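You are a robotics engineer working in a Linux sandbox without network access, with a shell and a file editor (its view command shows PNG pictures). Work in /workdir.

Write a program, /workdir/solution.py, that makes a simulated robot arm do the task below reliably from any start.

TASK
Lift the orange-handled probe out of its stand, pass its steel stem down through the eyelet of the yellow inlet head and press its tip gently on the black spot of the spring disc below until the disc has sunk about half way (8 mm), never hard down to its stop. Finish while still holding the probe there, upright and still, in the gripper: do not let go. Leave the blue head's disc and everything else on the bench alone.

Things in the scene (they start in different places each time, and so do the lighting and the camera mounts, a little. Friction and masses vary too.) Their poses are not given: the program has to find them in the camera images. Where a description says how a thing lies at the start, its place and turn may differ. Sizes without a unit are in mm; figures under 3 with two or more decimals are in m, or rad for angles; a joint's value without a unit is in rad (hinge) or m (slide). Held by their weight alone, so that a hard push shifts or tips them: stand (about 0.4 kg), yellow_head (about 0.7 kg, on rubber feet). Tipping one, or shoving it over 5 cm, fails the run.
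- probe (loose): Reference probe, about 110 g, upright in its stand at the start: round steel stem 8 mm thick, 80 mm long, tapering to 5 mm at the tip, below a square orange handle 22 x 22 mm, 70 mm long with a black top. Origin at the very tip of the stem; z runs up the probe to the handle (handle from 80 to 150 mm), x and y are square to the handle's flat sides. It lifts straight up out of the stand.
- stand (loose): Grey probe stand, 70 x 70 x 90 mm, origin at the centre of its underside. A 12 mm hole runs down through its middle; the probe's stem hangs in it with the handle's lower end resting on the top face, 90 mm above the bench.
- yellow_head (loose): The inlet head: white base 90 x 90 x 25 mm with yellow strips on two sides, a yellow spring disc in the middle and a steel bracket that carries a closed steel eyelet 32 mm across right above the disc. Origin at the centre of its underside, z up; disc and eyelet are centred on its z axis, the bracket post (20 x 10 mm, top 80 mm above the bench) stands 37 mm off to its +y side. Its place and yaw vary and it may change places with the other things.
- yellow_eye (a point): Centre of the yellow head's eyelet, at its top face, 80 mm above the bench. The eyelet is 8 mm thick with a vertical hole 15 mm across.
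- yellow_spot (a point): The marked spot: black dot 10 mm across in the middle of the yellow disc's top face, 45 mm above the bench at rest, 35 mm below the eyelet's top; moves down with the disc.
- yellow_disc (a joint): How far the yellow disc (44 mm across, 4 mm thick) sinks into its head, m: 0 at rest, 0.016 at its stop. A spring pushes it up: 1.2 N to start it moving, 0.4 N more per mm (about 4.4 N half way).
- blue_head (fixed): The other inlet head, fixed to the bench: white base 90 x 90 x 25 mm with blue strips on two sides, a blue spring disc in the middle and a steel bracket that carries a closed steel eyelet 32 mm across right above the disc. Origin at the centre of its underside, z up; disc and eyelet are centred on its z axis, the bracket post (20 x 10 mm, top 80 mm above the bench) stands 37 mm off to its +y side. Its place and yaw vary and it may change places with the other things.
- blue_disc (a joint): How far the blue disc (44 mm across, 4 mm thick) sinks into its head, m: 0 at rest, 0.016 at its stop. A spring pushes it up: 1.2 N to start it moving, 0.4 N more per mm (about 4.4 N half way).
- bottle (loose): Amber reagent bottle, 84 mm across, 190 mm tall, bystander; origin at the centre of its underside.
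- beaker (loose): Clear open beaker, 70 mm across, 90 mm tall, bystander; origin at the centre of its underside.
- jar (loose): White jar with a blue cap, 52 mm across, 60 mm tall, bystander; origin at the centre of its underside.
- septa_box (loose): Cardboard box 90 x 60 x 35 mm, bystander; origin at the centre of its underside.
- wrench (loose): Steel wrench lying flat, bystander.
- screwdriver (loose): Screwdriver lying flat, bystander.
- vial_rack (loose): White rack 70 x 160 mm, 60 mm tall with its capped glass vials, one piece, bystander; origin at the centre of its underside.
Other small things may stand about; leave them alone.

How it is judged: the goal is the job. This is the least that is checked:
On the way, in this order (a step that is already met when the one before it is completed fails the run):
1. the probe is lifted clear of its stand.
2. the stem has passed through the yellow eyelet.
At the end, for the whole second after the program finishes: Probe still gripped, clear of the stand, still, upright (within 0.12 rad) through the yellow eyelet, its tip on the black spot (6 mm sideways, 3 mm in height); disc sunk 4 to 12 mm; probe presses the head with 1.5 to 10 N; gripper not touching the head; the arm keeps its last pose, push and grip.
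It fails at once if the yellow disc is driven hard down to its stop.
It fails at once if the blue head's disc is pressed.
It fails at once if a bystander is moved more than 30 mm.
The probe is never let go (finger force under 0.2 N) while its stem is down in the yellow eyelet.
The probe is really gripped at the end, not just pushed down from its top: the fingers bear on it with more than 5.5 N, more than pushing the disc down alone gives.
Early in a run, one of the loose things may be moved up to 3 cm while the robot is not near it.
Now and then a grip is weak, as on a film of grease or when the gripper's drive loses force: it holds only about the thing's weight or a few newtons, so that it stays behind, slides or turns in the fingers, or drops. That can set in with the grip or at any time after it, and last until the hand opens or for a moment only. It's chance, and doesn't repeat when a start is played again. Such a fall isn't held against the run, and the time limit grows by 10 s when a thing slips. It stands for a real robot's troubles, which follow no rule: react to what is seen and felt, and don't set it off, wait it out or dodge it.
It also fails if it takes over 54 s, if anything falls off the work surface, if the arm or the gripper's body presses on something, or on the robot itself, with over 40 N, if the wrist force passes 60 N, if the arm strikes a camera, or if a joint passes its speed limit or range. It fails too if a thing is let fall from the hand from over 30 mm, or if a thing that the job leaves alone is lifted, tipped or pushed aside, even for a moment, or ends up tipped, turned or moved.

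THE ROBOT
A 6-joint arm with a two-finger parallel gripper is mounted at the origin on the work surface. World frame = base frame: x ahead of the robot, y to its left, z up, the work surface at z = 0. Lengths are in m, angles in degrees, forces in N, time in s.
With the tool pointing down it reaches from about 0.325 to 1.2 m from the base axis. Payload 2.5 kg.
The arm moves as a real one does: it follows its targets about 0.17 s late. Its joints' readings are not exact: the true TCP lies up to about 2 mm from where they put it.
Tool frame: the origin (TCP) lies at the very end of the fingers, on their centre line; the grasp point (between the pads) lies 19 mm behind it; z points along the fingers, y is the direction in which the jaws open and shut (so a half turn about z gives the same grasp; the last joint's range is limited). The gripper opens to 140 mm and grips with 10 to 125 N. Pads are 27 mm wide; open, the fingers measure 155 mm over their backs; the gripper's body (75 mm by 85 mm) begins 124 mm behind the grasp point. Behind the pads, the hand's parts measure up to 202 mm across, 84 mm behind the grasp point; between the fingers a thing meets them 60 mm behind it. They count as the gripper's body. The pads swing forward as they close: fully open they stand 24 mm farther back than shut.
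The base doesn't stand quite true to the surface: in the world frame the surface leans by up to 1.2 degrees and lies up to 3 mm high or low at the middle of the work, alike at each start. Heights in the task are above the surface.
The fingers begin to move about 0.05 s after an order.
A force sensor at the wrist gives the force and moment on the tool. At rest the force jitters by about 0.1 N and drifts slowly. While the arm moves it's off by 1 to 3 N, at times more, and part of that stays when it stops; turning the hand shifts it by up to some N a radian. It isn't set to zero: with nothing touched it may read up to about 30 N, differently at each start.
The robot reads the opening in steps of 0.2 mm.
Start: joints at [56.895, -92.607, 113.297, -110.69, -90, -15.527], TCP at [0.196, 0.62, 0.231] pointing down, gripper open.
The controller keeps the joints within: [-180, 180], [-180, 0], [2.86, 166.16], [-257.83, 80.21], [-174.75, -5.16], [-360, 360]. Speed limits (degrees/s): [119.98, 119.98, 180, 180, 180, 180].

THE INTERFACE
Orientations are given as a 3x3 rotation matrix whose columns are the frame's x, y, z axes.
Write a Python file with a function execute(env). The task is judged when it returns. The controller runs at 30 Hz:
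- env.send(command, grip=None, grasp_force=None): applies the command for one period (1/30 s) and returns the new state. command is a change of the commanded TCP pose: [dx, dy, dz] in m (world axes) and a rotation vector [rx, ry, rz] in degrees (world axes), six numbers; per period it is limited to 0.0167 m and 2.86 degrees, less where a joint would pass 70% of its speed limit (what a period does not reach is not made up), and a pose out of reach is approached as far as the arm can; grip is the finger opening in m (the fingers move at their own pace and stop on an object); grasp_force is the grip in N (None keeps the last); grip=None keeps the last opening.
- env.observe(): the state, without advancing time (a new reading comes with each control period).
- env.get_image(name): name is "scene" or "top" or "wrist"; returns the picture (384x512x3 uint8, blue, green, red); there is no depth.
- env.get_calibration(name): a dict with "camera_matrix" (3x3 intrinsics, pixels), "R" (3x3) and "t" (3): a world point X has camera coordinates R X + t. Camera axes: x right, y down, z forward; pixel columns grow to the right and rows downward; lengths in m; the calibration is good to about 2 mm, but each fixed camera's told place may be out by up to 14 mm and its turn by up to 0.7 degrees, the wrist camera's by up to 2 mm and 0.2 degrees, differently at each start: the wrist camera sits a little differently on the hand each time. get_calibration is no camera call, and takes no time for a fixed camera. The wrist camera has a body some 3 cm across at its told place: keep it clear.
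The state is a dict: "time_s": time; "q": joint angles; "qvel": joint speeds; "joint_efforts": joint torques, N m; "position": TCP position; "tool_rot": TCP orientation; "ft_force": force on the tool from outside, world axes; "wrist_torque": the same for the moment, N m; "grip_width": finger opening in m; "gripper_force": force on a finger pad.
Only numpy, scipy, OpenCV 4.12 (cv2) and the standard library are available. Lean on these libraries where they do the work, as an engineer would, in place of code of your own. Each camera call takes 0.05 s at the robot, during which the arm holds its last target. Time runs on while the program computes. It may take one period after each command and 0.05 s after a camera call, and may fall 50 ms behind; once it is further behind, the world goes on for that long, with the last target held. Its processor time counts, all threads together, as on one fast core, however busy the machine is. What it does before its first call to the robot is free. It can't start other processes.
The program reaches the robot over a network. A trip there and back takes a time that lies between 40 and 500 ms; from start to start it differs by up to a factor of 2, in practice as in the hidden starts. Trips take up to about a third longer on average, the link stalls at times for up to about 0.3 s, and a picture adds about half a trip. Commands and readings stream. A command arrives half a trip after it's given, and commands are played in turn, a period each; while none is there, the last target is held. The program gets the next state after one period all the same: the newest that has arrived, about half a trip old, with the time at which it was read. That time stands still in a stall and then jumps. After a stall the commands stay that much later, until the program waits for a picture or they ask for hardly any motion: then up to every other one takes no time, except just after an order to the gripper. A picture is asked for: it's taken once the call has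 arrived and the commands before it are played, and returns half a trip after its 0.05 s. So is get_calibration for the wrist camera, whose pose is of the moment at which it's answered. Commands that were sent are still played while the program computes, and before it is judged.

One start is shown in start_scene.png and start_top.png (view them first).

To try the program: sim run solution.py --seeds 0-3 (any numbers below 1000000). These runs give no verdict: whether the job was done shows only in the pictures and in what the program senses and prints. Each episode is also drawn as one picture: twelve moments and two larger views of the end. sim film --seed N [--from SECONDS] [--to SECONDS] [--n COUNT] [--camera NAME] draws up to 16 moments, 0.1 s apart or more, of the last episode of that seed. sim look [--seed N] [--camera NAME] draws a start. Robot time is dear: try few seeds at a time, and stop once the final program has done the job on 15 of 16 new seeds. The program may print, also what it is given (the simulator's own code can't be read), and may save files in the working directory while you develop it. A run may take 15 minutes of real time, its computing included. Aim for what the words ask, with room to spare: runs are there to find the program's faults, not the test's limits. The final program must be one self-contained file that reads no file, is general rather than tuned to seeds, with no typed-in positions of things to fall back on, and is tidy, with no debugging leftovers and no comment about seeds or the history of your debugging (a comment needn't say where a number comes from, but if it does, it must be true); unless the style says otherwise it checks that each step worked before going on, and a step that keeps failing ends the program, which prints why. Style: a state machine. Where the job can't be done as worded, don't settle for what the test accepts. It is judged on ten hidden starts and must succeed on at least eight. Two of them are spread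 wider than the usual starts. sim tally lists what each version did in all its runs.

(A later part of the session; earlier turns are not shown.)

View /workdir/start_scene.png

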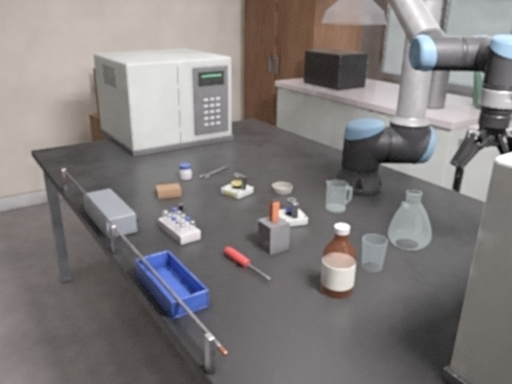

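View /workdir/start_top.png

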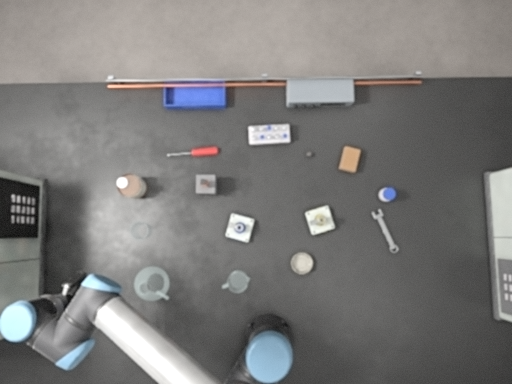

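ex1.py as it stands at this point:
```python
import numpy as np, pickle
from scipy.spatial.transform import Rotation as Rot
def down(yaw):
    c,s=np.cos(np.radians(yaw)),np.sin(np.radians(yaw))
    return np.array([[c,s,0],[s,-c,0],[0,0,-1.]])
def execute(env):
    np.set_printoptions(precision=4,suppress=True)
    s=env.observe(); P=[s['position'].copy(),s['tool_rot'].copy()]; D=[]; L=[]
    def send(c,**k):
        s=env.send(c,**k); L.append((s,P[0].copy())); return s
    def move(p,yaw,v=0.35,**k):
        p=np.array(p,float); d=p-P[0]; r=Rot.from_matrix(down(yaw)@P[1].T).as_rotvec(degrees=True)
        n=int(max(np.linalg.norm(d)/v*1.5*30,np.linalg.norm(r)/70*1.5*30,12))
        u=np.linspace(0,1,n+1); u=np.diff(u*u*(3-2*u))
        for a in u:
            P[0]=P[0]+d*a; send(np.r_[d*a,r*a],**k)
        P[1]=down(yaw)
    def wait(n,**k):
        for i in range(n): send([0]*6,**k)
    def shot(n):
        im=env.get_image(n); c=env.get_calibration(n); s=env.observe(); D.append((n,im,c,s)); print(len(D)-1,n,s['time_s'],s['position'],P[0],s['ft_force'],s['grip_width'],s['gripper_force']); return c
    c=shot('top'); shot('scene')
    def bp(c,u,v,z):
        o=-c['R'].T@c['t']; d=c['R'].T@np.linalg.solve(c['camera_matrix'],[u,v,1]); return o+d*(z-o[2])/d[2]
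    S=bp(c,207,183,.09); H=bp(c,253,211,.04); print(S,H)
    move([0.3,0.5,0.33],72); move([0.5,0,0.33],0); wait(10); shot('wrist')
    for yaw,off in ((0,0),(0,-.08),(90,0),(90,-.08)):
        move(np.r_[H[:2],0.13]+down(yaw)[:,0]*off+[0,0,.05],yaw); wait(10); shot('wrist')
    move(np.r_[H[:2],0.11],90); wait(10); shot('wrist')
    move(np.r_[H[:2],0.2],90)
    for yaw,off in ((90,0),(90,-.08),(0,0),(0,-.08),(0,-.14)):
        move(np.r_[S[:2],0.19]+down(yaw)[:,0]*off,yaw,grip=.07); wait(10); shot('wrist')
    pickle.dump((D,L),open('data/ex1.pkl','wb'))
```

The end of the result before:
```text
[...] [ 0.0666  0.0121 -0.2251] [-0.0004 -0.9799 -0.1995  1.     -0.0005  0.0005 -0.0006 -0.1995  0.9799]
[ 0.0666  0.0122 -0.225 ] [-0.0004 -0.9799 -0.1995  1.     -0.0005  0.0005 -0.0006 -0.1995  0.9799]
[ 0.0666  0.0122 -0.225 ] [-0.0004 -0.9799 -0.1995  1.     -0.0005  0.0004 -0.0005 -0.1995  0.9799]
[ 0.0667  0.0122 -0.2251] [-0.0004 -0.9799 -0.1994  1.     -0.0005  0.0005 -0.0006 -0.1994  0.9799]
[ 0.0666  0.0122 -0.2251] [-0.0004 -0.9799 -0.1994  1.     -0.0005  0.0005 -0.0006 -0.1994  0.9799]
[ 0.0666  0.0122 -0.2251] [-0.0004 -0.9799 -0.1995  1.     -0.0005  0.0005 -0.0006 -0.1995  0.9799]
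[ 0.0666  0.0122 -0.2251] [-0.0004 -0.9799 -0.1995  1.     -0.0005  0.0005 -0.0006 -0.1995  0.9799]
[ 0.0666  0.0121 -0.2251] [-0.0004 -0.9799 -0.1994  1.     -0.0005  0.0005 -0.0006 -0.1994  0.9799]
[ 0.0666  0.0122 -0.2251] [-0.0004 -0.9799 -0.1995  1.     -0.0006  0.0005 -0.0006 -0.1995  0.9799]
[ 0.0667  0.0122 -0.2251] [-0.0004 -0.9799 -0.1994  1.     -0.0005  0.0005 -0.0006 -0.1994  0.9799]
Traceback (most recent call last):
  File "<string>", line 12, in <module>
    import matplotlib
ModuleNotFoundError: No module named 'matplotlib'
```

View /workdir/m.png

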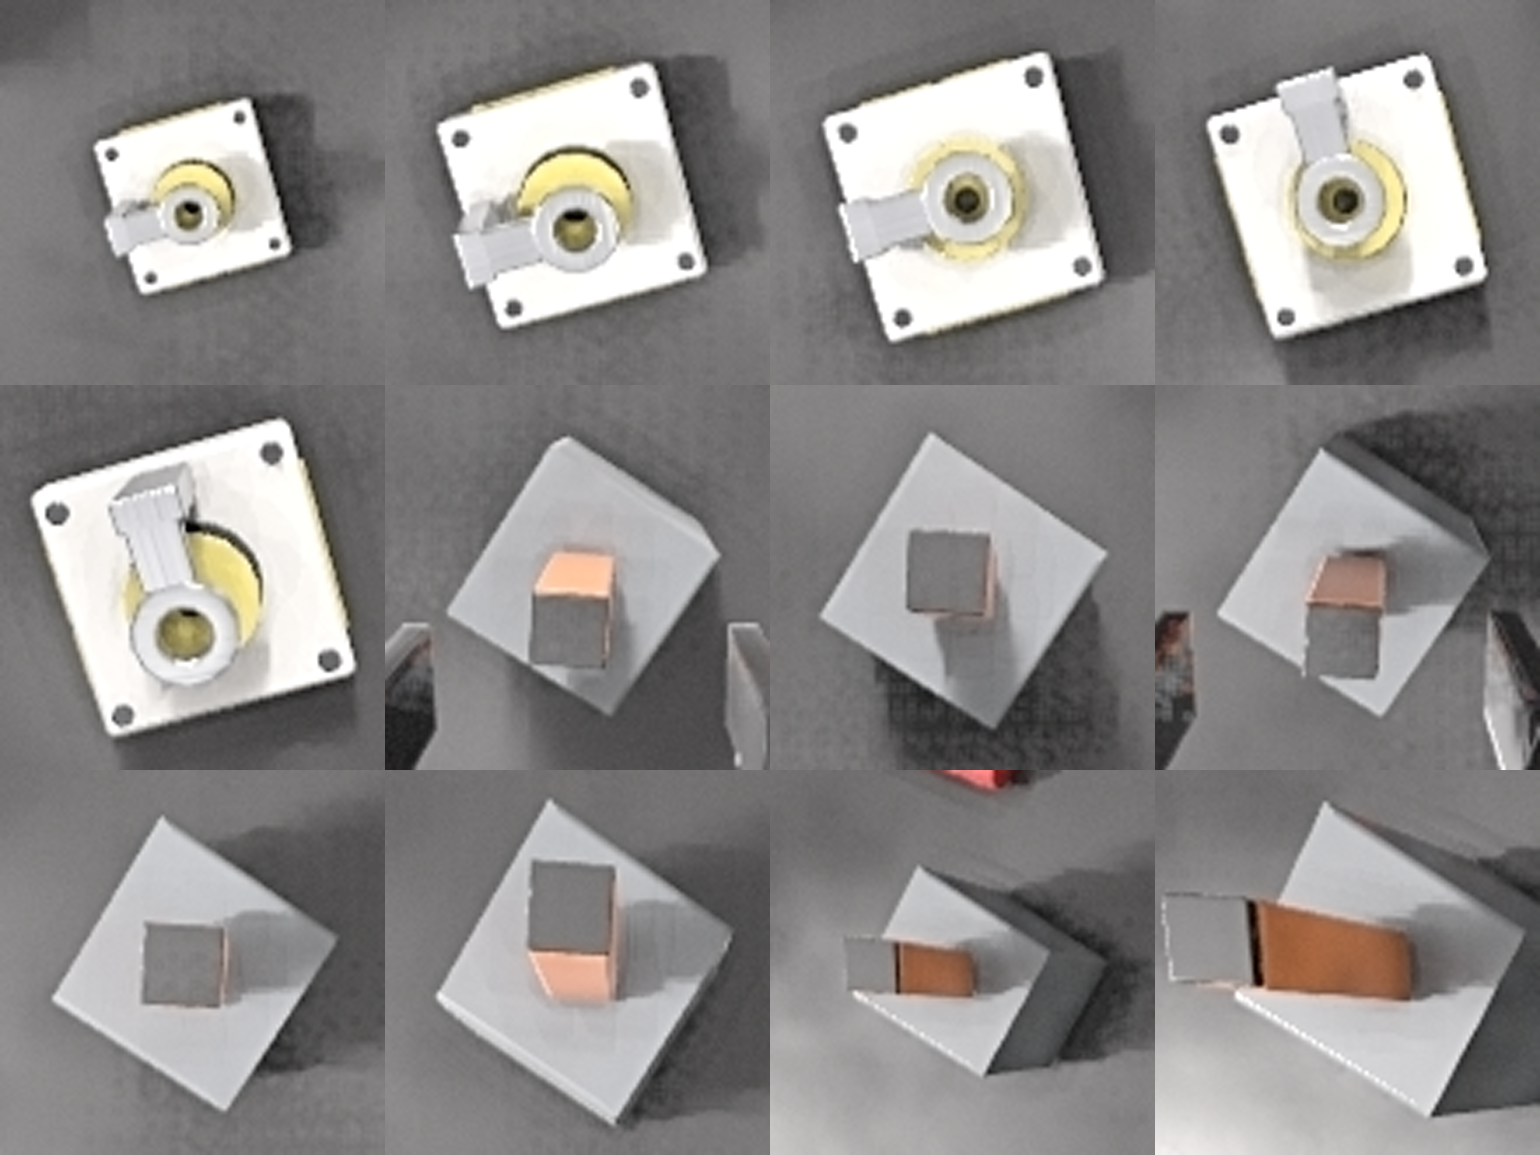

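```bash
cd /workdir; cat > t1.py <<'E'
import pickle,cv2,numpy as np
from scipy.optimize import least_squares
from scipy.ndimage import map_coordinates
np.set_printoptions(precision=4,suppress=True)
D,L=pickle.load(open('data/ex1.pkl','rb'))
def proj(c,X):
    Y=(np.asarray(X)@c['R'].T+c['t'])@c['camera_matrix'].T; return Y[...,:2]/Y[...,2:]
def bp(c,uv,z):
    o=-c['R'].T@c['t']; d=c['R'].T@np.linalg.solve(c['camera_matrix'],[*uv,1]); return o+d*(z-o[2])/d[2]
cs={2:(248,172),3:(264,183),4:(262,126),5:(248,194),6:(248,137),7:(246,205)}
obs={}
for k,(u,v) in cs.items():
    n,im,c,s=D[k]; g=cv2.cvtColor(im,cv2.COLOR_BGR2GRAY)
    bh=cv2.morphologyEx(g,cv2.MORPH_BLACKHAT,cv2.getStructuringElement(cv2.MORPH_ELLIPSE,(11,11)))
    m=(bh>70).astype(np.uint8); N,lab,st,ce=cv2.connectedComponentsWithStats(m)
    C=bp(c,(u,v),.026); pts=[]
    for i in range(1,N):
        X=bp(c,ce[i],.026); r=np.linalg.norm(X-C)
        if .044<r<.058 and 6<st[i,4]<60 and abs(st[i,2]-st[i,3])<3:
            mm=cv2.dilate((lab==i).astype(np.uint8),np.ones((3,3)))*bh.astype(float); M=cv2.moments(mm); pts.append((M['m10']/M['m00'],M['m01']/M['m00']))
    X=np.array([bp(c,p,.026) for p in pts]); a=np.arctan2(*(X-C)[:,1::-1].T); o=np.argsort(a)
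    print(k,len(pts),X.mean(0),np.linalg.norm(X[o]-np.roll(X[o],1,0),axis=1),np.degrees(a[o]))
    if len(pts)==4: obs[k]=np.array(pts)[o]
def res(p):
    r=[]
    for k,uv in obs.items():
        c=D[k][2]; T=D[k][3]['tool_rot']
        a=p[3]+np.arange(4)*np.pi/2; X=np.c_[p[0]+p[4]*np.cos(a),p[1]+p[4]*np.sin(a),np.full(4,p[2])]+T@[p[5],p[6],0]
        r.append((proj(c,X)-uv).ravel())
    return np.concatenate(r)
f=least_squares(res,[.5,.03,.026,-2.1,.05,0,0]); print(f.x,f.x[4]/2**.5,f.fun.std())
for k,(u,v) in {8:(245,188),10:(248,192),12:(246,74),3:(90,100)}.items():
    print(D[k][1][v-14:v+14:2,u])
E
python3 t1.py
```

```text
2 4 [0.4915 0.0081 0.026 ] [0.0734 0.0738 0.0739 0.0735] [-122.0427  -30.7685   64.088   152.4722]
3 5 [0.4836 0.0154 0.026 ] [0.0738 0.0738 0.0741 0.0631 0.0151] [-122.6104  -29.0251   64.6712  135.2811  150.7848]
4 4 [0.4904 0.0082 0.026 ] [0.074 0.074 0.074 0.074] [-120.8249  -31.3105   62.9404  153.1283]
5 4 [0.4928 0.0079 0.026 ] [0.0742 0.074  0.0744 0.0738] [-117.4476  -30.5026   59.5461  152.1891]
6 5 [0.4919 0.0166 0.026 ] [0.074  0.0741 0.0741 0.0285 0.048 ] [-117.992   -31.871    59.8122   94.3658  153.8884]
7 4 [0.4927 0.0084 0.026 ] [0.074  0.0739 0.0741 0.0738] [-117.1967  -32.0738   58.7139  153.7492]
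[ 0.4922  0.0085  0.0211 -2.0786  0.053  -0.0016  0.0004] 0.037474406345903336 0.12103061786493965
[[187 186 191]
 [184 184 190]
 [162 164 176]
 [139 151 180]
 [166 193 244]
 [161 198 255]
 [159 199 255]
 [159 199 255]
 [165 202 254]
 [165 189 225]
 [103 112 127]
 [105 107 111]
 [109 110 112]
 [112 112 114]]
[[191 189 188]
 [192 190 190]
 [189 187 188]
 [102 102 109]
 [ 98 103 121]
 [108 117 145]
 [118 128 161]
 [119 130 165]
 [120 131 168]
 [116 129 167]
 [124 138 175]
 [ 79  88 111]
 [111 114 122]
 [114 115 117]]
[[124 124 126]
 [125 125 127]
 [123 123 125]
 [124 125 127]
 [121 123 128]
 [105 115 135]
 [174 195 240]
 [152 178 235]
 [154 178 236]
 [155 179 235]
 [152 174 230]
 [151 170 217]
 [153 163 191]
 [159 161 171]]
[[190 188 188]
 [190 188 188]
 [182 181 182]
 [171 175 188]
 [109 126 160]
 [ 75 103 156]
 [ 68 101 161]
 [ 68 102 162]
 [ 67 100 160]
 [ 64  96 156]
 [ 69 100 158]
 [ 69  99 156]
 [ 71 100 156]
 [ 74 100 152]]
```

```bash
cd /workdir; sed -i 's/if .044<r<.058 and/if .044<r<.058 and np.abs(np.sin(2*(np.arctan2(*(X-C)[1::-1])+2.09)))<.2 and/' t1.py; cat >> t1.py <<'E'
from scipy.spatial.transform import Rotation as Rot
def res(p,fix=None):
    r=[]
    for k,uv in obs.items():
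        c=dict(D[k][2]); T=D[k][3]['tool_rot']
        rr=p[4] if fix is None else fix*2**.5
        a=p[3]+np.arange(4)*np.pi/2; X=np.c_[p[0]+rr*np.cos(a),p[1]+rr*np.sin(a),np.full(4,p[2])]+T@[p[5],p[6],0]
        X[:,2]+=(X[:,:2]-p[:2])@p[10:12]
        dR=Rot.from_rotvec(p[7:10]).as_matrix(); c['R']=dR@c['R']; c['t']=dR@c['t']
        r.append((proj(c,X)-uv).ravel())
    return np.concatenate(r+[p[7:10]*20,p[5:7]*30])
for fix in (None,.037,.0375):
    f=least_squares(res,[.5,.03,.026,-2.1,.05,0,0,0,0,0,0,0],args=(fix,)); print(f.x,f.x[4]/2**.5,f.fun.std())
E
python3 t1.py | grep -v '^ \[\|^\[\['
```

```text
2 4 [0.4915 0.0081 0.026 ] [0.0734 0.0738 0.0739 0.0735] [-122.0427  -30.7685   64.088   152.4722]
3 4 [0.4911 0.0078 0.026 ] [0.0738 0.0738 0.0741 0.0737] [-122.6104  -29.0251   64.6712  150.7848]
4 4 [0.4904 0.0082 0.026 ] [0.074 0.074 0.074 0.074] [-120.8249  -31.3105   62.9404  153.1283]
5 4 [0.4928 0.0079 0.026 ] [0.0742 0.074  0.0744 0.0738] [-117.4476  -30.5026   59.5461  152.1891]
6 4 [0.4925 0.0071 0.026 ] [0.074  0.0741 0.0741 0.074 ] [-117.992   -31.871    59.8122  153.8884]
7 4 [0.4927 0.0084 0.026 ] [0.074  0.0739 0.0741 0.0738] [-117.1967  -32.0738   58.7139  153.7492]
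[ 0.492   0.0086  0.022  -2.0783  0.0529 -0.0014  0.0006] 0.03737911662748843 0.14944136478800943
[ 0.4917  0.0086  0.0218 -2.08    0.0529 -0.002   0.0012  0.0016 -0.0013
 -0.003   0.0157 -0.0118] 0.03739787897613991 0.10783462932908656
[ 0.4918  0.0088  0.0241 -2.0802 32.4444 -0.0015  0.0011  0.001  -0.0008
 -0.003   0.008  -0.0198] 22.941670091664278 0.18989585609937057
[ 0.4917  0.0085  0.0212 -2.08   -6.4286 -0.0021  0.0012  0.0018 -0.0014
 -0.003   0.0176 -0.0098] -4.545720427638885 0.11494000330297363
```

```bash
cd /workdir; python3 -c "
import pickle,numpy as np
np.set_printoptions(precision=3,suppress=True,linewidth=200)
D,L=pickle.load(open('data/ex1.pkl','rb'))
for s,p in L[95:320:3]: print('%.2f'%s['time_s'],s['position'],(s['position']-p)*1000,s['ft_force'],s['wrist_torque'],np.abs(s['qvel']).max().round(2))
"
```

```text
3.42 [0.497 0.007 0.33 ] [-2.587  6.799 -0.047] [  5.452   5.032 -12.318] [-0.04  -0.228 -0.042] 6.8
3.52 [0.499 0.003 0.33 ] [-0.971  2.532  0.023] [  5.988   5.653 -13.099] [ 0.008 -0.205 -0.033] 2.83
3.62 [0.5   0.001 0.33 ] [-0.269  0.702 -0.007] [  5.425   5.6   -13.151] [ 0.065 -0.182 -0.034] 0.87
3.91 [0.5  0.   0.33] [ 0.347 -1.71  10.037] [  5.611   5.897 -12.754] [ 0.087 -0.158 -0.029] 0.39
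4.00 [0.5   0.    0.328] [ 1.409 -5.873 33.646] [  5.04    5.881 -11.18 ] [ 0.053 -0.162 -0.03 ] 6.23
4.11 [0.5   0.002 0.316] [ 2.485 -9.708 54.642] [  6.185   5.182 -10.163] [ 0.038 -0.179 -0.042] 19.61
4.21 [0.5   0.007 0.292] [  3.192 -11.767  65.755] [  6.632   5.148 -10.657] [ 0.056 -0.172 -0.029] 30.59
4.30 [0.499 0.011 0.263] [  3.348 -11.95   66.308] [  6.035   5.355 -12.107] [ 0.102 -0.179 -0.033] 35.31
4.39 [0.497 0.017 0.235] [ 2.738 -9.688 53.587] [  4.563   6.99  -13.34 ] [ 0.097 -0.164 -0.032] 34.68
4.50 [0.496 0.022 0.205] [ 1.332 -4.613 25.217] [  5.619   6.233 -15.119] [ 0.118 -0.17  -0.032] 26.66
4.61 [0.495 0.025 0.188] [ 0.033 -1.393  7.827] [  5.7     6.343 -14.303] [ 0.136 -0.14  -0.043] 11.38
4.70 [0.495 0.026 0.183] [-0.15  -0.403  2.631] [  5.349   5.533 -13.241] [ 0.112 -0.158 -0.027] 4.32
4.97 [0.495 0.026 0.18 ] [1.575 0.025 0.103] [  5.545   5.752 -12.851] [ 0.085 -0.174 -0.04 ] 0.12
5.08 [0.495 0.026 0.18 ] [20.57  -0.025  0.051] [  6.317   5.654 -13.015] [ 0.094 -0.274 -0.037] 1.15
5.17 [0.49  0.026 0.18 ] [45.19  -0.099  0.087] [  7.221   4.658 -13.635] [ 0.087 -0.487 -0.039] 12.35
5.28 [0.472 0.026 0.18 ] [51.149 -0.248  0.355] [  6.939   4.745 -13.031] [ 0.075 -0.349 -0.037] 28.35
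5.38 [0.446 0.026 0.181] [31.027 -0.252  0.573] [  4.422   6.137 -12.929] [ 0.083 -0.042 -0.037] 30.39
5.48 [0.427 0.026 0.18 ] [12.33  -0.097  0.444] [  3.234   5.104 -12.559] [ 0.09   0.121 -0.036] 18.09
5.58 [0.419 0.026 0.18 ] [ 4.064 -0.017  0.289] [  4.427   5.855 -12.421] [ 0.089 -0.035 -0.036] 6.43
5.68 [0.416 0.026 0.18 ] [1.254 0.015 0.136] [  5.568   5.994 -12.408] [ 0.088 -0.122 -0.036] 1.93
5.95 [0.415 0.026 0.18 ] [-0.574  0.012  0.041] [  5.729   5.822 -12.723] [ 0.084 -0.17  -0.032] 0.11
6.05 [0.415 0.026 0.18 ] [-2.301  0.065 -0.017] [  5.479   5.876 -12.651] [ 0.096 -0.15  -0.027] 4.62
6.13 [0.415 0.026 0.18 ] [-4.608  0.041  0.007] [  5.124   5.787 -12.716] [ 0.084 -0.146 -0.048] 11.16
6.25 [0.417 0.026 0.18 ] [-6.503  0.029  0.033] [  4.811   5.642 -12.55 ] [ 0.086 -0.144 -0.043] 23.69
6.35 [0.42  0.026 0.18 ] [-8.326  0.039  0.036] [  4.98    5.806 -12.217] [ 0.092 -0.153 -0.045] 33.96
6.45 [0.424 0.026 0.18 ] [-9.903  0.015  0.049] [  5.231   6.452 -12.973] [ 0.097 -0.162 -0.042] 43.14
6.55 [0.428 0.026 0.18 ] [-11.179   0.009   0.044] [  4.157   5.415 -13.039] [ 0.103 -0.172 -0.052] 50.82
6.65 [0.433 0.026 0.18 ] [-12.197   0.035   0.023] [  5.979   6.222 -12.909] [ 0.111 -0.193 -0.066] 56.89
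6.75 [0.439 0.026 0.18 ] [-12.825  -0.003   0.074] [  5.141   6.311 -12.563] [ 0.121 -0.209 -0.055] 61.67
6.85 [0.445 0.026 0.18 ] [-13.206   0.002   0.09 ] [  5.992   6.658 -11.674] [ 0.133 -0.213 -0.07 ] 64.99
6.94 [0.45  0.026 0.18 ] [-13.824   0.001   0.064] [  4.831   7.323 -12.179] [ 0.13  -0.22  -0.067] 66.73
7.05 [0.457 0.026 0.18 ] [-13.115   0.005   0.049] [  4.69    6.605 -12.051] [ 0.145 -0.231 -0.072] 66.97
7.15 [0.463 0.026 0.18 ] [-12.594   0.009   0.074] [  5.076   8.256 -11.48 ] [ 0.157 -0.243 -0.073] 65.85
7.25 [0.469 0.026 0.18 ] [-11.754  -0.007   0.071] [  3.866   8.03  -13.444] [ 0.162 -0.255 -0.083] 63.12
7.34 [0.474 0.026 0.18 ] [-11.133   0.005   0.039] [  5.305   7.108 -12.475] [ 0.183 -0.25  -0.074] 59.29
7.45 [0.48  0.026 0.18 ] [-9.256  0.027  0.047] [  3.435   8.738 -12.643] [ 0.189 -0.26  -0.075] 52.97
7.54 [0.484 0.026 0.18 ] [-7.885  0.015  0.057] [  3.95    8.187 -12.985] [ 0.215 -0.261 -0.077] 46.36
7.65 [0.489 0.026 0.18 ] [-5.521  0.009  0.035] [  2.906   7.329 -12.958] [ 0.21  -0.267 -0.075] 36.83
7.74 [0.491 0.026 0.18 ] [-3.43   0.022  0.024] [  3.207   8.005 -12.607] [ 0.219 -0.258 -0.087] 27.41
7.84 [0.493 0.026 0.18 ] [-1.431 -0.006  0.057] [  3.653   7.791 -12.522] [ 0.223 -0.269 -0.073] 15.59
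7.94 [0.494 0.026 0.18 ] [-0.471  0.025  0.036] [  3.208   7.824 -12.536] [ 0.221 -0.251 -0.083] 6.07
8.04 [0.495 0.026 0.18 ] [-0.145  0.034  0.014] [  3.132   7.731 -12.81 ] [ 0.229 -0.252 -0.072] 1.92
8.33 [0.495 0.026 0.18 ] [0.03  5.932 0.049] [  3.231   7.504 -12.695] [ 0.237 -0.229 -0.086] 0.1
8.43 [0.495 0.026 0.18 ] [-0.025 29.196  0.006] [  2.811   8.812 -12.621] [ 0.447 -0.237 -0.086] 4.25
8.53 [0.495 0.016 0.18 ] [ 0.056 49.227  0.019] [  3.132  10.293 -13.281] [ 0.543 -0.232 -0.078] 18.14
8.62 [ 0.495 -0.002  0.18 ] [ 0.28  49.893  0.022] [  3.297   6.909 -13.557] [ 0.357 -0.247 -0.073] 27.22
8.72 [ 0.495 -0.026  0.18 ] [ 0.497 27.203  0.045] [  4.388   6.621 -11.826] [ 0.068 -0.241 -0.082] 25.48
8.83 [ 0.495 -0.044  0.18 ] [0.361 9.177 0.054] [  3.07    6.147 -13.42 ] [-0.015 -0.241 -0.084] 11.5
8.93 [ 0.495 -0.05   0.18 ] [0.162 3.191 0.02 ] [  2.832   6.789 -12.425] [ 0.119 -0.233 -0.076] 4.32
9.19 [ 0.495 -0.053  0.18 ] [ 0.005 -1.181  1.191] [  3.148   7.442 -12.704] [ 0.224 -0.235 -0.081] 0.2
9.29 [ 0.495 -0.053  0.18 ] [  0.028 -17.792  15.707] [  3.233   6.947 -12.399] [ 0.138 -0.229 -0.083] 1.14
9.38 [ 0.495 -0.05   0.177] [  0.415 -40.617  35.751] [  3.107   5.437 -10.545] [-0.049 -0.229 -0.08 ] 9.95
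9.45 [ 0.495 -0.042  0.17 ] [  0.616 -57.101  50.062] [  3.354   6.255 -10.551] [ 0.024 -0.232 -0.078] 16.91
9.60 [ 0.495 -0.012  0.143] [  0.771 -37.951  33.039] [  4.785   7.709 -12.16 ] [ 0.384 -0.212 -0.081] 22.6
9.70 [0.495 0.007 0.127] [  0.472 -19.549  16.919] [  3.687   8.934 -13.616] [ 0.376 -0.265 -0.083] 19.49
9.79 [0.495 0.019 0.117] [ 0.027 -7.77   6.609] [  2.769   9.339 -13.807] [ 0.433 -0.227 -0.078] 10.21
9.90 [0.495 0.024 0.112] [-0.161 -2.165  1.827] [  2.73    8.334 -13.353] [ 0.304 -0.228 -0.075] 3.36
10.17 [0.495 0.026 0.11 ] [-0.009 -0.036 -6.579] [  3.105   7.764 -12.631] [ 0.234 -0.241 -0.089] 0.18
10.28 [0.494 0.026 0.111] [ -0.224   0.066 -32.634] [  2.768   7.277 -14.421] [ 0.228 -0.243 -0.075] 6.91
10.37 [0.494 0.027 0.12 ] [ -0.47    0.129 -56.683] [  3.377   6.746 -15.845] [ 0.232 -0.233 -0.076] 21.95
10.47 [0.495 0.026 0.144] [ -0.011   0.006 -54.205] [  3.908   7.663 -13.138] [ 0.238 -0.242 -0.067] 35.18
10.57 [0.495 0.026 0.171] [ -1.155  -3.341 -28.358] [  3.258   7.064 -10.474] [ 0.222 -0.246 -0.075] 30.78
10.67 [0.496 0.026 0.189] [ -9.618 -17.896  -9.828] [ 3.655  6.228 -9.825] [ 0.12  -0.202 -0.068] 15.09
10.78 [0.499 0.032 0.197] [-21.166 -36.142  -0.869] [  1.474   5.317 -11.854] [ 0.018 -0.089 -0.077] 13.01
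10.87 [0.506 0.044 0.198] [-31.557 -53.021   2.224] [  1.357   5.277 -12.794] [ 0.043 -0.112 -0.083] 23.16
10.97 [0.519 0.065 0.198] [-37.375 -63.035   3.636] [  3.067   6.988 -12.954] [ 0.086 -0.147 -0.075] 31.17
11.07 [0.537 0.094 0.196] [-37.117 -63.236   4.052] [  3.22    7.245 -13.739] [ 0.169 -0.218 -0.083] 34.23
11.17 [0.553 0.121 0.195] [-35.163 -60.235   3.992] [  1.589   8.605 -13.196] [ 0.231 -0.249 -0.073] 32.83
11.28 [0.572 0.151 0.193] [-25.765 -44.54    3.1  ] [  3.04    8.476 -11.749] [ 0.336 -0.311 -0.079] 27.27
11.37 [0.584 0.173 0.192] [-14.817 -26.002   1.907] [  3.748   8.271 -12.969] [ 0.425 -0.358 -0.089] 20.07
11.47 [0.594 0.19  0.191] [-5.241 -9.304  0.683] [  4.3     8.94  -14.394] [ 0.458 -0.378 -0.077] 9.46
11.57 [0.597 0.196 0.19 ] [-1.849 -3.302  0.234] [  3.327   8.426 -12.876] [ 0.333 -0.293 -0.075] 3.68
11.67 [0.599 0.198 0.19 ] [-0.602 -0.993  0.021] [  3.258   7.55  -12.507] [ 0.265 -0.254 -0.076] 1.19
11.93 [0.599 0.199 0.19 ] [-0.028 12.497  0.022] [  3.43    7.58  -12.747] [ 0.232 -0.245 -0.078] 0.07
12.04 [0.599 0.196 0.19 ] [-0.022 37.398 -0.007] [  3.044   9.423 -13.042] [ 0.52  -0.228 -0.09 ] 6.66
```

```bash
cd /workdir; cat > v0.py <<'E'
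import cv2,numpy as np
from scipy.optimize import least_squares
from scipy.ndimage import map_coordinates, gaussian_filter1d
from scipy.spatial.transform import Rotation as Rot
def proj(c,X):
    Y=(np.asarray(X)@c['R'].T+c['t'])@c['camera_matrix'].T; return Y[...,:2]/Y[...,2:]
def bp(c,uv,z):
    o=-c['R'].T@c['t']; d=c['R'].T@np.linalg.solve(c['camera_matrix'],[*uv,1]); return o+d*(z-o[2])/d[2]
N4=np.array([[1,0,0],[0,1,0],[-1,0,0],[0,-1,0.]])
def outline(eye,h=.011,z0=.08,z1=.146):
    vis=N4@eye>h; P=[];Q=[]
    Z=np.array([0,0,1.])
    for i in range(4):
        if not vis[i]: continue
        n,t=N4[i],N4[(i+1)%4]
        for s in np.linspace(-.7,.7,6):
            P+= [h*(n+s*t)+z0*Z,h*(n+s*t)+z1*Z]; Q+=[(t,-Z),(t,Z)]
        for sg in (1,-1):
            if not vis[(i+sg)%4]:
                for z in np.linspace(z0+.008,z1-.008,8): P.append(h*(n+sg*t)+z*Z); Q.append((Z,sg*t))
    Q=np.array(Q); return np.array(P),Q[:,0],Q[:,1]
def fit(views,x,free,reach=(8,4,3),dbg=None):
    x=np.array(x,float)
    def W(x,P,Q):
        P=P.copy(); top=Q[:,2]>.5; P[top,2]+=x[4]; P[:,:2]*=1+x[5]/.011
        return P@Rot.from_euler('z',x[3]).as_matrix().T+x[:3]
    for r in reach:
        obs=[]
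        for im,c in views:
            ch=im[...,2].astype(np.float32)-im[...,0]
            R=Rot.from_euler('z',x[3]).as_matrix(); eye=R.T@(-c['R'].T@c['t']-x[:3])
            P,T,O=outline(eye)
            uv=proj(c,W(x,P,O)); t=proj(c,W(x,P+T*1e-3,O))-uv; o=proj(c,W(x,P+O*1e-3,O))-uv
            n=np.c_[t[:,1],-t[:,0]]; n/=np.linalg.norm(n,axis=1)[:,None]; n*=np.sign((n*o).sum(1))[:,None]
            s=np.arange(-r-1,r+1.01,.25); G=uv[:,None]+s[None,:,None]*n[:,None]
            pr=map_coordinates(ch,[G[...,1],G[...,0]],order=1); g=-gaussian_filter1d(pr,3,order=1,axis=1)*4
            k=g.argmax(1); st=g.max(1); ok=st>6
            obs.append((c,P[ok],O[ok],n[ok],G[np.arange(len(k)),k][ok]))
        def res(p):
            y=x.copy(); y[free]=p
            return np.concatenate([((proj(c,W(y,P,O))-q)*n).sum(1) for c,P,O,n,q in obs])
        f=least_squares(res,x[free],loss='soft_l1',f_scale=.5,x_scale=np.array([.001,.001,.001,.05,.001,.001])[free]); x[free]=f.x
    return x,np.median(np.abs(f.fun)),len(f.fun)
E
cat > t2.py <<'E'
import pickle
from v0 import *
np.set_printoptions(precision=4,suppress=True)
D,L=pickle.load(open('data/ex1.pkl','rb'))
x0=[*bp(D[9][2],(241,120),.155)[:2],.005,0,0,0]; print(x0)
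for ks,fr in (([2,3,4,10,12],[0,1,2,3,4,5]),([2,3,4,10,12],[0,1,2,3]),([10,12],[0,1,2,3]),([10,12],[0,1,2,3,4,5]),([2],[0,1,3]),([3],[0,1,3]),([8],[0,1,3]),([10],[0,1,3]),([12],[0,1,3])):
    print(ks,fit([(D[k][1],D[k][2]) for k in ks],x0,fr))
E
python3 t2.py
```

```text
[np.float64(0.5954141754934795), np.float64(0.19909212054773878), 0.005, 0, 0, 0]
[2, 3, 4, 10, 12] (array([ 0.5928,  0.1995,  0.01  , -0.0924,  0.0002, -0.0003]), np.float64(0.3068304348283357), 154)
[2, 3, 4, 10, 12] (array([ 0.5928,  0.1994,  0.011 , -0.1072,  0.    ,  0.    ]), np.float64(0.2815357007206646), 153)
[10, 12] (array([ 0.5929,  0.1993,  0.0119, -0.1167,  0.    ,  0.    ]), np.float64(0.32300428249966756), 61)
[10, 12] (array([ 0.593 ,  0.1994,  0.0082, -0.1277,  0.004 , -0.0002]), np.float64(0.4354252128095746), 61)
[2] (array([ 0.5938,  0.2028,  0.005 , -0.1124,  0.    ,  0.    ]), np.float64(0.2910926694808781), 30)
[3] (array([ 0.5935,  0.2029,  0.005 , -0.099 ,  0.    ,  0.    ]), np.float64(0.32560506956706714), 32)
[8] (array([ 0.5957,  0.1984,  0.005 , -0.047 ,  0.    ,  0.    ]), np.float64(0.31120220184091607), 25)
[10] (array([0.5915, 0.1987, 0.005 , 0.0074, 0.    , 0.    ]), np.float64(0.5227057500568785), 25)
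[12] (array([ 0.5942,  0.1996,  0.005 , -0.156 ,  0.    ,  0.    ]), np.float64(0.409802406753795), 33)
```

```bash
cd /workdir; python3 - <<'E'
s=open('ex1.py').read()
s=s[:s.index("    c=shot('top')")]+'''
    S=np.array([.5928,.1994]); H=np.array([.4917,.0085]); Y=-5.5; X=down(Y)[:,0]
    move([0.3,0.45,0.40],40,grip=.06); move([0.46,0.15,0.42],0); wait(10); shot('wrist')
    move([0.46,-0.15,0.42],0); wait(10); shot('wrist')
    move(np.r_[S,.19],Y); wait(10); shot('wrist')
    move(np.r_[S,.108],Y,v=.15); wait(10); shot('wrist')
    wait(30,grip=0,grasp_force=30); shot('wrist')
    move(np.r_[S,.128],Y,v=.1); wait(10); shot('wrist')
    move(np.r_[S,.215],Y,v=.15); wait(10); shot('wrist')
    move(np.r_[H,.205]-X*.067,Y,v=.2); wait(10); shot('wrist')
    move(np.r_[H,.188],Y,v=.1); wait(10); shot('wrist')
    move(np.r_[H,.165],Y,v=.02); wait(10); shot('wrist')
    for z in (.146,.140,.137,.134,.131):
        move(np.r_[H,z],Y,v=.02); wait(15); print(z,env.observe()['ft_force'])
    shot('wrist'); shot('scene')
    pickle.dump((D,L),open('data/ex2.pkl','wb'))
'''
open('ex2.py','w').write(s)
E
sim run ex2.py --seeds 0; python3 -c "
import pickle,cv2,numpy as np
D,L=pickle.load(open('data/ex2.pkl','rb'))
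I=[d[1] for d in D]
cv2.imwrite('m.png',np.vstack([np.hstack(I[i:i+3]) for i in range(0,12,3)]))
I=[cv2.resize(d[1][130:290,180:308],None,fx=3,fy=3,interpolation=cv2.INTER_CUBIC) for d in D[3:11]]
cv2.imwrite('m2.png',np.vstack([np.hstack(I[i:i+4]) for i in range(0,8,4)]))"
```

View /workdir/m.png

View /workdir/m2.png

```text
seed 0: ran (25.27 s)
  peaks (forces smoothed over 0.04 s; joint_speed as a share of its limit): {'wrist_N': 5.3, 'joint_speed': 0.36}
  printed:
    0 wrist 3.025 [0.4599 0.1501 0.42  ] [0.46 0.15 0.42] [  5.6113   5.8161 -12.5951] 0.059998 0.0
    1 wrist 4.8 [ 0.46   -0.1499  0.42  ] [ 0.46 -0.15  0.42] [  5.5264   5.8606 -12.8217] 0.059998 0.0
    2 wrist 7.175 [0.5928 0.1993 0.1901] [0.5928 0.1994 0.19  ] [  5.4041   5.7251 -12.7339] 0.059998 0.0
    3 wrist 8.4667 [0.5928 0.1995 0.1081] [0.5928 0.1994 0.108 ] [  5.4056   5.5535 -12.5432] 0.059998 0.0
    4 wrist 9.7 [0.5929 0.1994 0.1082] [0.5928 0.1994 0.108 ] [  5.5926   5.5972 -11.4044] 0.021297 29.64390277862549
    5 wrist 10.6083 [0.5927 0.1994 0.1279] [0.5928 0.1994 0.128 ] [  5.5399   5.5675 -13.9817] 0.021297 29.434854090213776
    6 wrist 11.975 [0.5927 0.1994 0.2148] [0.5928 0.1994 0.215 ] [  5.7585   5.4663 -14.0598] 0.021297 29.437423646450043
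    7 wrist 14.35 [0.4249 0.015  0.2049] [0.425  0.0149 0.205 ] [  5.5713   5.6287 -13.8234] 0.021297 29.43491667509079
    8 wrist 15.8917 [0.4916 0.0085 0.1879] [0.4917 0.0085 0.188 ] [  5.7297   5.6601 -13.9318] 0.021297 29.434896111488342
    9 wrist 18.0917 [0.4916 0.0086 0.1649] [0.4917 0.0085 0.165 ] [  5.4342   5.6533 -13.8103] 0.021297 29.435293972492218
    0.146 [  5.7127   5.7012 -13.7372]
    0.14 [  5.2597   5.6567 -10.941 ]
    0.137 [ 5.1193  5.6581 -9.8371]
    0.134 [ 4.8581  5.5592 -8.542 ]
    0.131 [ 4.5481  5.5769 -7.4993]
    10 wrist 23.8083 [0.492  0.0084 0.1314] [0.4917 0.0085 0.131 ] [ 4.5276  5.5695 -7.4252] 0.021297 30.108527541160583
    11 scene 23.95 [0.492  0.0084 0.1313] [0.4917 0.0085 0.131 ] [ 4.6563  5.556  -7.46  ] 0.021297 30.108534693717957
seed 0 drawn, picture: /workdir/pics/film_3_0.png
1 run
```

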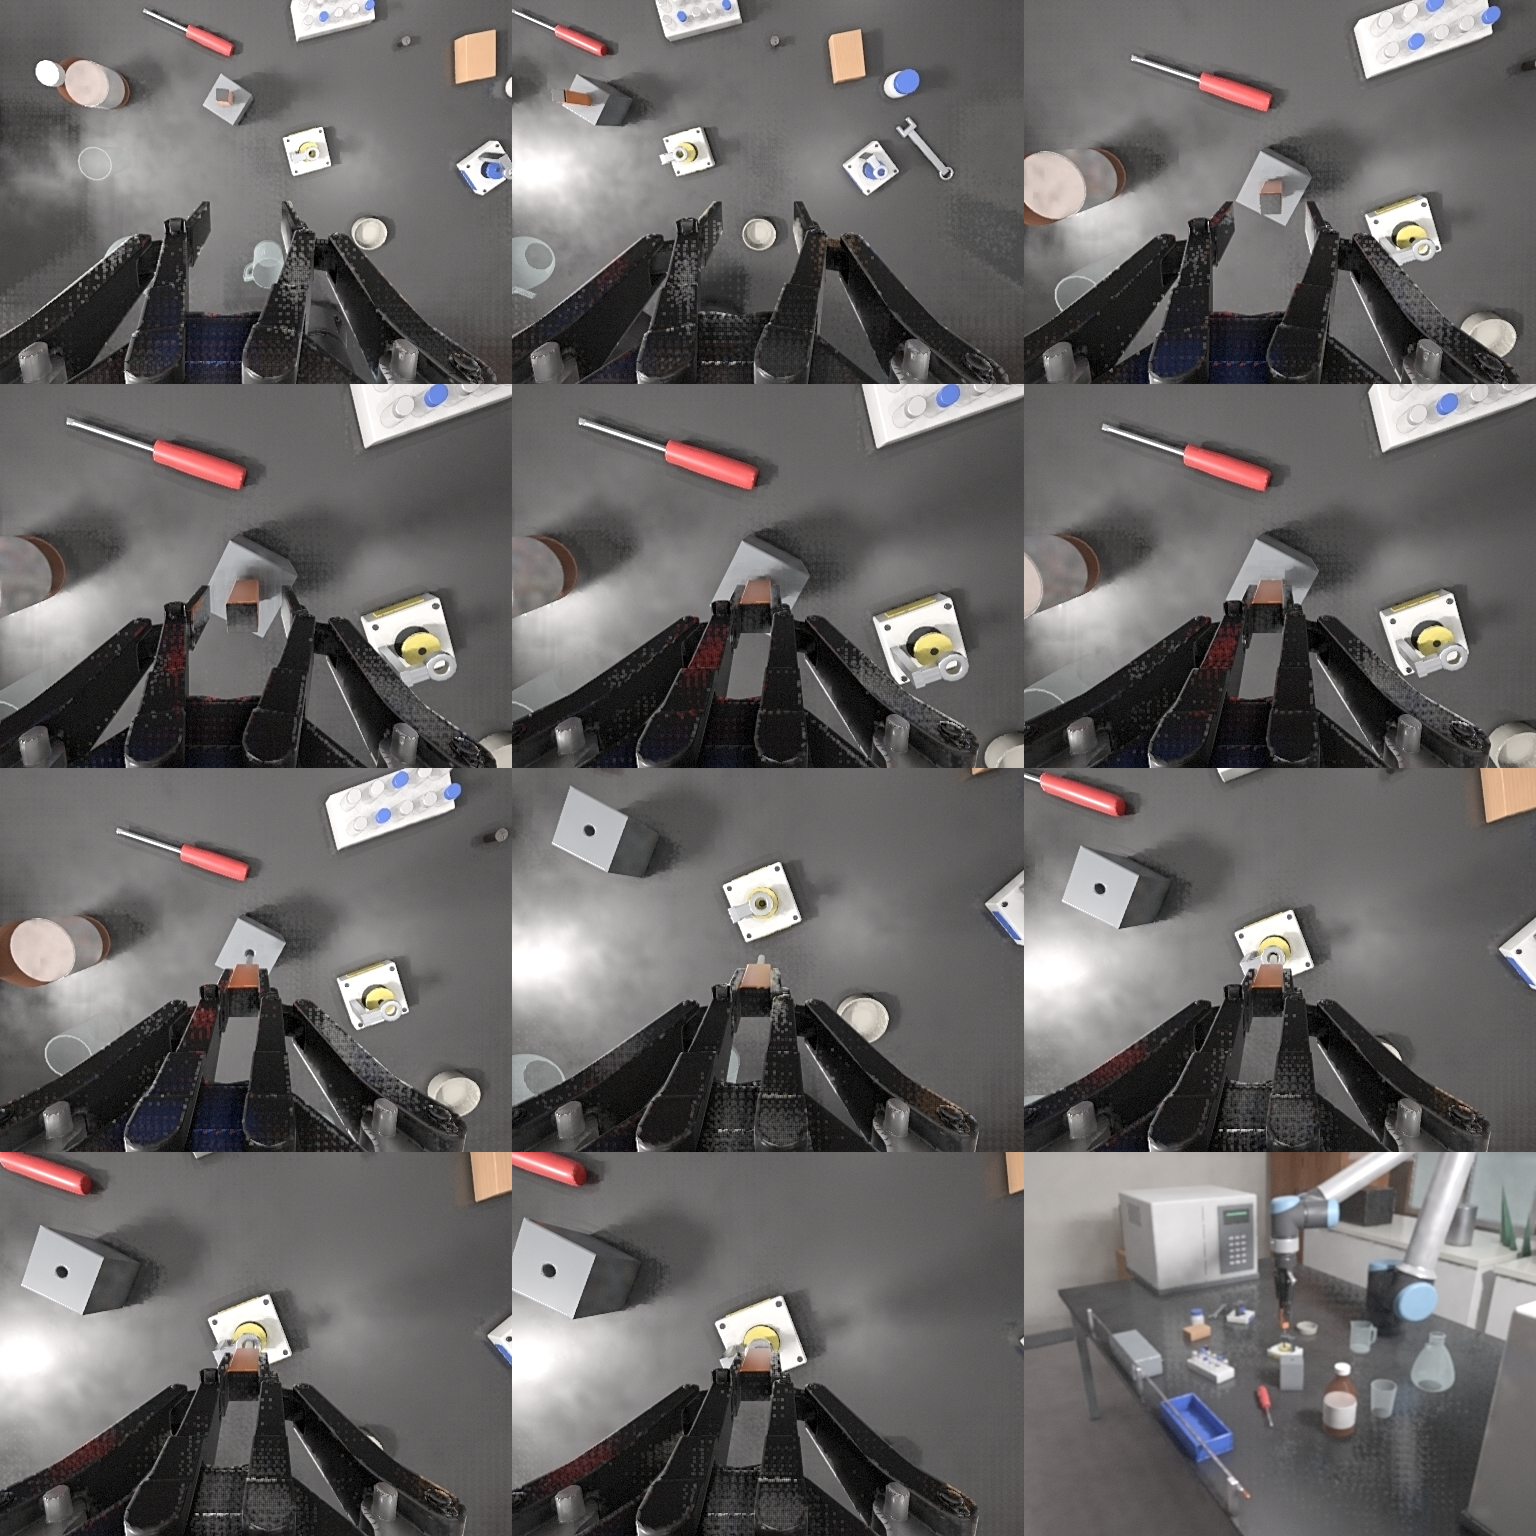

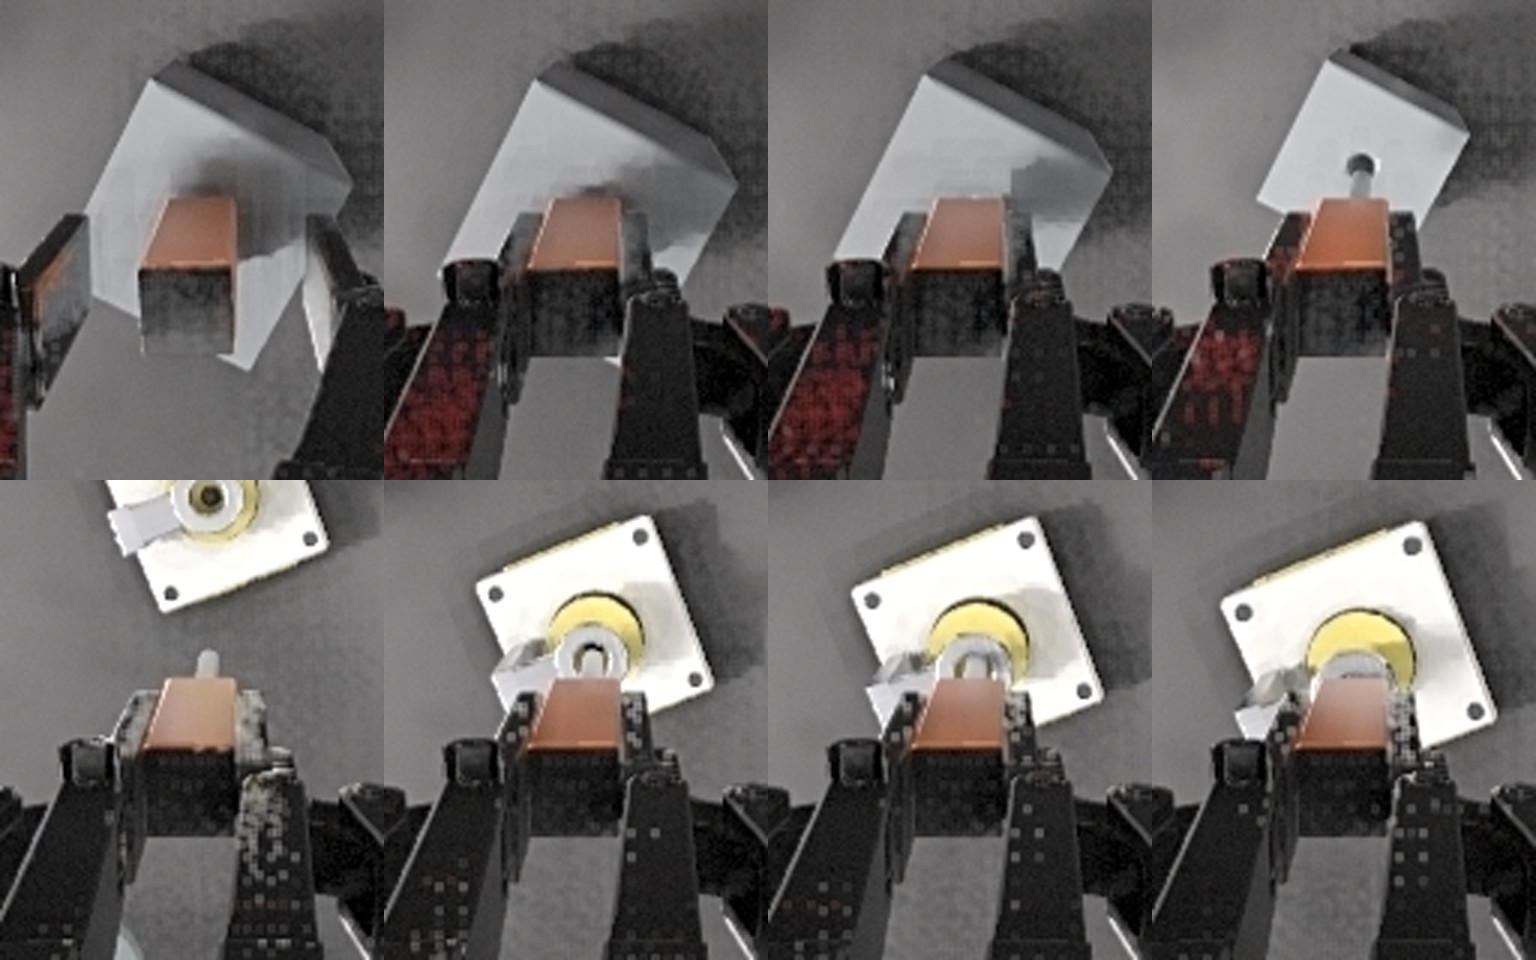

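```bash
cd /workdir; cat > t3.py <<'E'
import pickle
from v0 import *
np.set_printoptions(precision=4,suppress=True,linewidth=200)
D=pickle.load(open('data/ex1.pkl','rb'))[0][2:]; D2,L=pickle.load(open('data/ex2.pkl','rb')); D+=D2[:-1]
def dot(im,uv,r):
    g=cv2.cvtColor(im,cv2.COLOR_BGR2GRAY).astype(float); uv=np.array(uv)
    for i in range(4):
        yy,xx=np.mgrid[:384,:512]; d=np.hypot(xx-uv[0],yy-uv[1]); ring=g[(d>r+.8)&(d<r+2)]
        if not len(ring): return None
        w=np.clip(np.median(ring)-g-25,0,80)*(d<r+1.2)
        if w.sum()<50: return None
        uv=np.array([(w*xx).sum(),(w*yy).sum()])/w.sum()
    return uv if np.percentile(ring,10)>150 else None
obs=[]
a=-2.08+np.arange(4)*np.pi/2
X0=np.c_[.4917+.0528*np.cos(a),.0085+.0528*np.sin(a),np.full(4,.023)]
for k,(n,im,c,s) in enumerate(D):
    for j in range(4):
        uv=proj(c,X0[j]); r=.0035*271/(c['R']@X0[j]+c['t'])[2]
        q=dot(im,uv,r)
        if q is not None and np.linalg.norm(q-uv)<3.5: obs.append((k,j,q))
print(len(obs))
def res(p,m):
    r=[]
    for k,j,q in obs:
        c=dict(D[k][2]); T=D[k][3]['tool_rot']; a=p[3]+j*np.pi/2
        X=np.r_[p[0]+p[4]*np.cos(a),p[1]+p[4]*np.sin(a),p[2]]+T@[p[5],p[6],0]; X[2]+=(X[:2]-p[:2])@p[10:12]
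        Y=Rot.from_rotvec(p[7:10]).as_matrix()@(c['R']@X+c['t']); y=Y[:2]/Y[2]; y=y*(1+m[0]*p[12]*(y@y))*(1+m[1]*p[13])
        r.append(y*c['camera_matrix'][0,0]+c['camera_matrix'][:2,2]-q)
    return np.concatenate(r+[p[7:10]*20,p[5:7]*30,p[12:]*.01])
for m in ((0,0),(1,0),(1,1)):
    f=least_squares(res,[.4917,.0085,.023,-2.08,.0528,0,0,0,0,0,0,0,0,0],args=(m,),loss='soft_l1',f_scale=.2); print(f.x,f.x[4]/2**.5,np.median(abs(f.fun)),f.fun.std())
x0=[.5928,.1994,.01,-.1,0,0]
for ks,fr in (([0,1,2,8,10,11,12,13,14],[0,1,2,3,4,5]),([11,12,13],[0,1,2,3]),([11,12],[0,1,2,3]),([12,14],[0,1,2,3]),([14],[0,1,2,3]),([15],[0,1,2,3])):
    print(ks,fit([(D[k][1],D[k][2]) for k in ks],x0,fr))
for s,p in L[-190::3]: print('%.2f'%s['time_s'],s['position'][2].round(4),p[2].round(4),s['ft_force'])
E
python3 t3.py
```

```text
62
[ 0.4916  0.0088  0.0252 -2.0807  0.0524 -0.0007  0.0017 -0.0004 -0.0017 -0.0033  0.0165 -0.0116  0.      0.    ] 0.037062502860817526 0.11085874893859682 0.21661805463331643
[ 0.4916  0.0087  0.0247 -2.0807  0.0524 -0.001   0.0018 -0.     -0.002  -0.0031  0.0146 -0.0071  0.0064  0.    ] 0.03708689915002143 0.1132532106294093 0.21392234456044654
[ 0.4916  0.0087  0.0254 -2.0808  0.0524 -0.0008  0.0018 -0.0001 -0.0019 -0.0031  0.0139 -0.0076  0.0056 -0.0017] 0.0370809354383827 0.11515920072770314 0.21409987573800165
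[0, 1, 2, 8, 10, 11, 12, 13, 14] (array([ 0.5927,  0.1993,  0.0103, -0.0933,  0.0008, -0.0003]), np.float64(0.4933801581514533), 273)
[11, 12, 13] (array([ 0.593 ,  0.1993,  0.013 , -0.1358,  0.    ,  0.    ]), np.float64(0.471573972330636), 94)
[11, 12] (array([ 0.5938,  0.2011,  0.0101, -0.1158,  0.    ,  0.    ]), np.float64(0.31553770984905827), 65)
[12, 14] (array([ 0.5933,  0.1982,  0.014 , -0.1265,  0.    ,  0.    ]), np.float64(0.3373445948551119), 58)
[14] (array([ 0.5931,  0.1981,  0.0127, -0.1086,  0.    ,  0.    ]), np.float64(0.39412963390245515), 26)
[15] (array([ 0.5941,  0.1982,  0.0164, -0.1486,  0.    ,  0.    ]), np.float64(0.3759569688131704), 26)
17.16 0.1736 0.1687 [  5.3885   5.982  -13.4829]
17.25 0.1719 0.1673 [  5.3593   5.5454 -13.6977]
17.35 0.1701 0.1662 [  5.5218   5.5177 -14.1522]
17.45 0.1685 0.1654 [  5.4215   5.4803 -14.1616]
17.56 0.1671 0.165 [  5.3819   5.7528 -14.4378]
17.65 0.1661 0.165 [  5.5534   5.734  -14.2513]
17.75 0.1654 0.165 [  5.4403   5.6488 -14.0496]
17.85 0.1651 0.165 [  5.4967   5.806  -14.0713]
18.12 0.1649 0.165 [  5.5381   5.7449 -13.8412]
18.23 0.1649 0.1645 [  5.5013   5.577  -13.8201]
18.32 0.1648 0.1636 [  5.6321   5.6505 -13.6889]
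18.38 0.1646 0.1623 [  5.5993   5.7403 -13.5876]
18.51 0.1637 0.1607 [  5.4943   5.6895 -13.8471]
18.62 0.1628 0.1588 [  5.41     5.8893 -13.9858]
18.72 0.1618 0.1569 [  5.617    5.687  -13.7096]
18.82 0.1602 0.1548 [  5.4965   6.267  -13.7416]
18.92 0.1584 0.1528 [  5.8885   5.6706 -13.8484]
19.02 0.1563 0.1509 [  5.4444   5.4067 -13.9304]
19.12 0.1543 0.1492 [  5.3295   5.303  -13.583 ]
19.22 0.1525 0.1478 [  5.2961   5.8021 -13.4812]
19.32 0.1507 0.1467 [  5.4268   5.4485 -14.0806]
19.42 0.1491 0.1461 [  5.5442   5.5936 -14.0269]
19.52 0.1476 0.146 [  5.6435   5.4445 -13.9146]
19.61 0.1468 0.146 [  5.7626   5.9205 -14.1278]
19.72 0.1462 0.146 [  5.4792   5.662  -13.7075]
19.82 0.146 0.146 [  5.5326   5.6653 -13.7994]
19.93 0.1459 0.146 [  5.6365   5.6628 -13.6856]
20.02 0.1459 0.1459 [  5.6411   5.7091 -13.8285]
20.12 0.1459 0.1446 [  5.5381   5.7009 -13.6638]
20.22 0.1456 0.1427 [  5.4242   5.6031 -13.5155]
20.32 0.1445 0.1408 [  5.5863   5.7334 -12.5331]
20.43 0.1428 0.14 [  5.4001   5.6559 -11.9675]
20.52 0.1414 0.14 [  5.1688   5.44   -11.4333]
20.62 0.1405 0.14 [  5.4456   5.5407 -11.2566]
20.72 0.1402 0.14 [  5.2891   5.5435 -11.0841]
20.82 0.1402 0.14 [  5.3092   5.6284 -10.9399]
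20.93 0.1401 0.14 [  5.2597   5.6567 -10.941 ]
21.02 0.1401 0.1395 [  5.2234   5.7148 -10.8934]
21.12 0.1401 0.1385 [  5.2956   5.7826 -10.8733]
21.23 0.1396 0.1375 [  5.4986   5.4906 -10.4994]
21.32 0.1387 0.137 [  5.1491   5.5643 -10.3383]
21.43 0.1379 0.137 [ 5.2209  5.7867 -9.9855]
21.52 0.1374 0.137 [ 4.9815  5.6078 -9.8323]
21.62 0.1373 0.137 [ 5.05    5.6754 -9.8387]
21.72 0.1372 0.137 [ 5.1749  5.6742 -9.8316]
21.82 0.1372 0.137 [ 5.1193  5.6581 -9.8371]
21.93 0.1372 0.1365 [ 5.0083  5.7067 -9.8238]
22.02 0.1372 0.1355 [ 5.0472  5.7402 -9.7068]
22.12 0.1367 0.1345 [ 4.9217  5.4904 -9.3995]
22.15 0.1365 0.134 [ 4.8688  5.7093 -9.5934]
22.15 0.1365 0.134 [ 4.8688  5.7093 -9.5934]
22.41 0.1347 0.134 [ 4.9328  5.6368 -8.8201]
22.52 0.1345 0.134 [ 4.8832  5.662  -8.7495]
22.62 0.1343 0.134 [ 4.8373  5.4981 -8.589 ]
22.72 0.1343 0.134 [ 4.8581  5.5592 -8.542 ]
22.82 0.1343 0.1335 [ 4.9318  5.7276 -8.7461]
22.93 0.1342 0.1325 [ 4.7931  5.7432 -8.2937]
23.02 0.1337 0.1315 [ 4.5202  5.6452 -8.3098]
23.12 0.1329 0.131 [ 4.6367  5.5879 -7.9534]
23.23 0.132 0.131 [ 4.3901  5.722  -7.6842]
23.32 0.1316 0.131 [ 4.5794  5.5896 -7.5991]
23.42 0.1314 0.131 [ 4.5725  5.6179 -7.4778]
23.52 0.1314 0.131 [ 4.5669  5.699  -7.4922]
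23.62 0.1314 0.131 [ 4.5481  5.5769 -7.4993]
```

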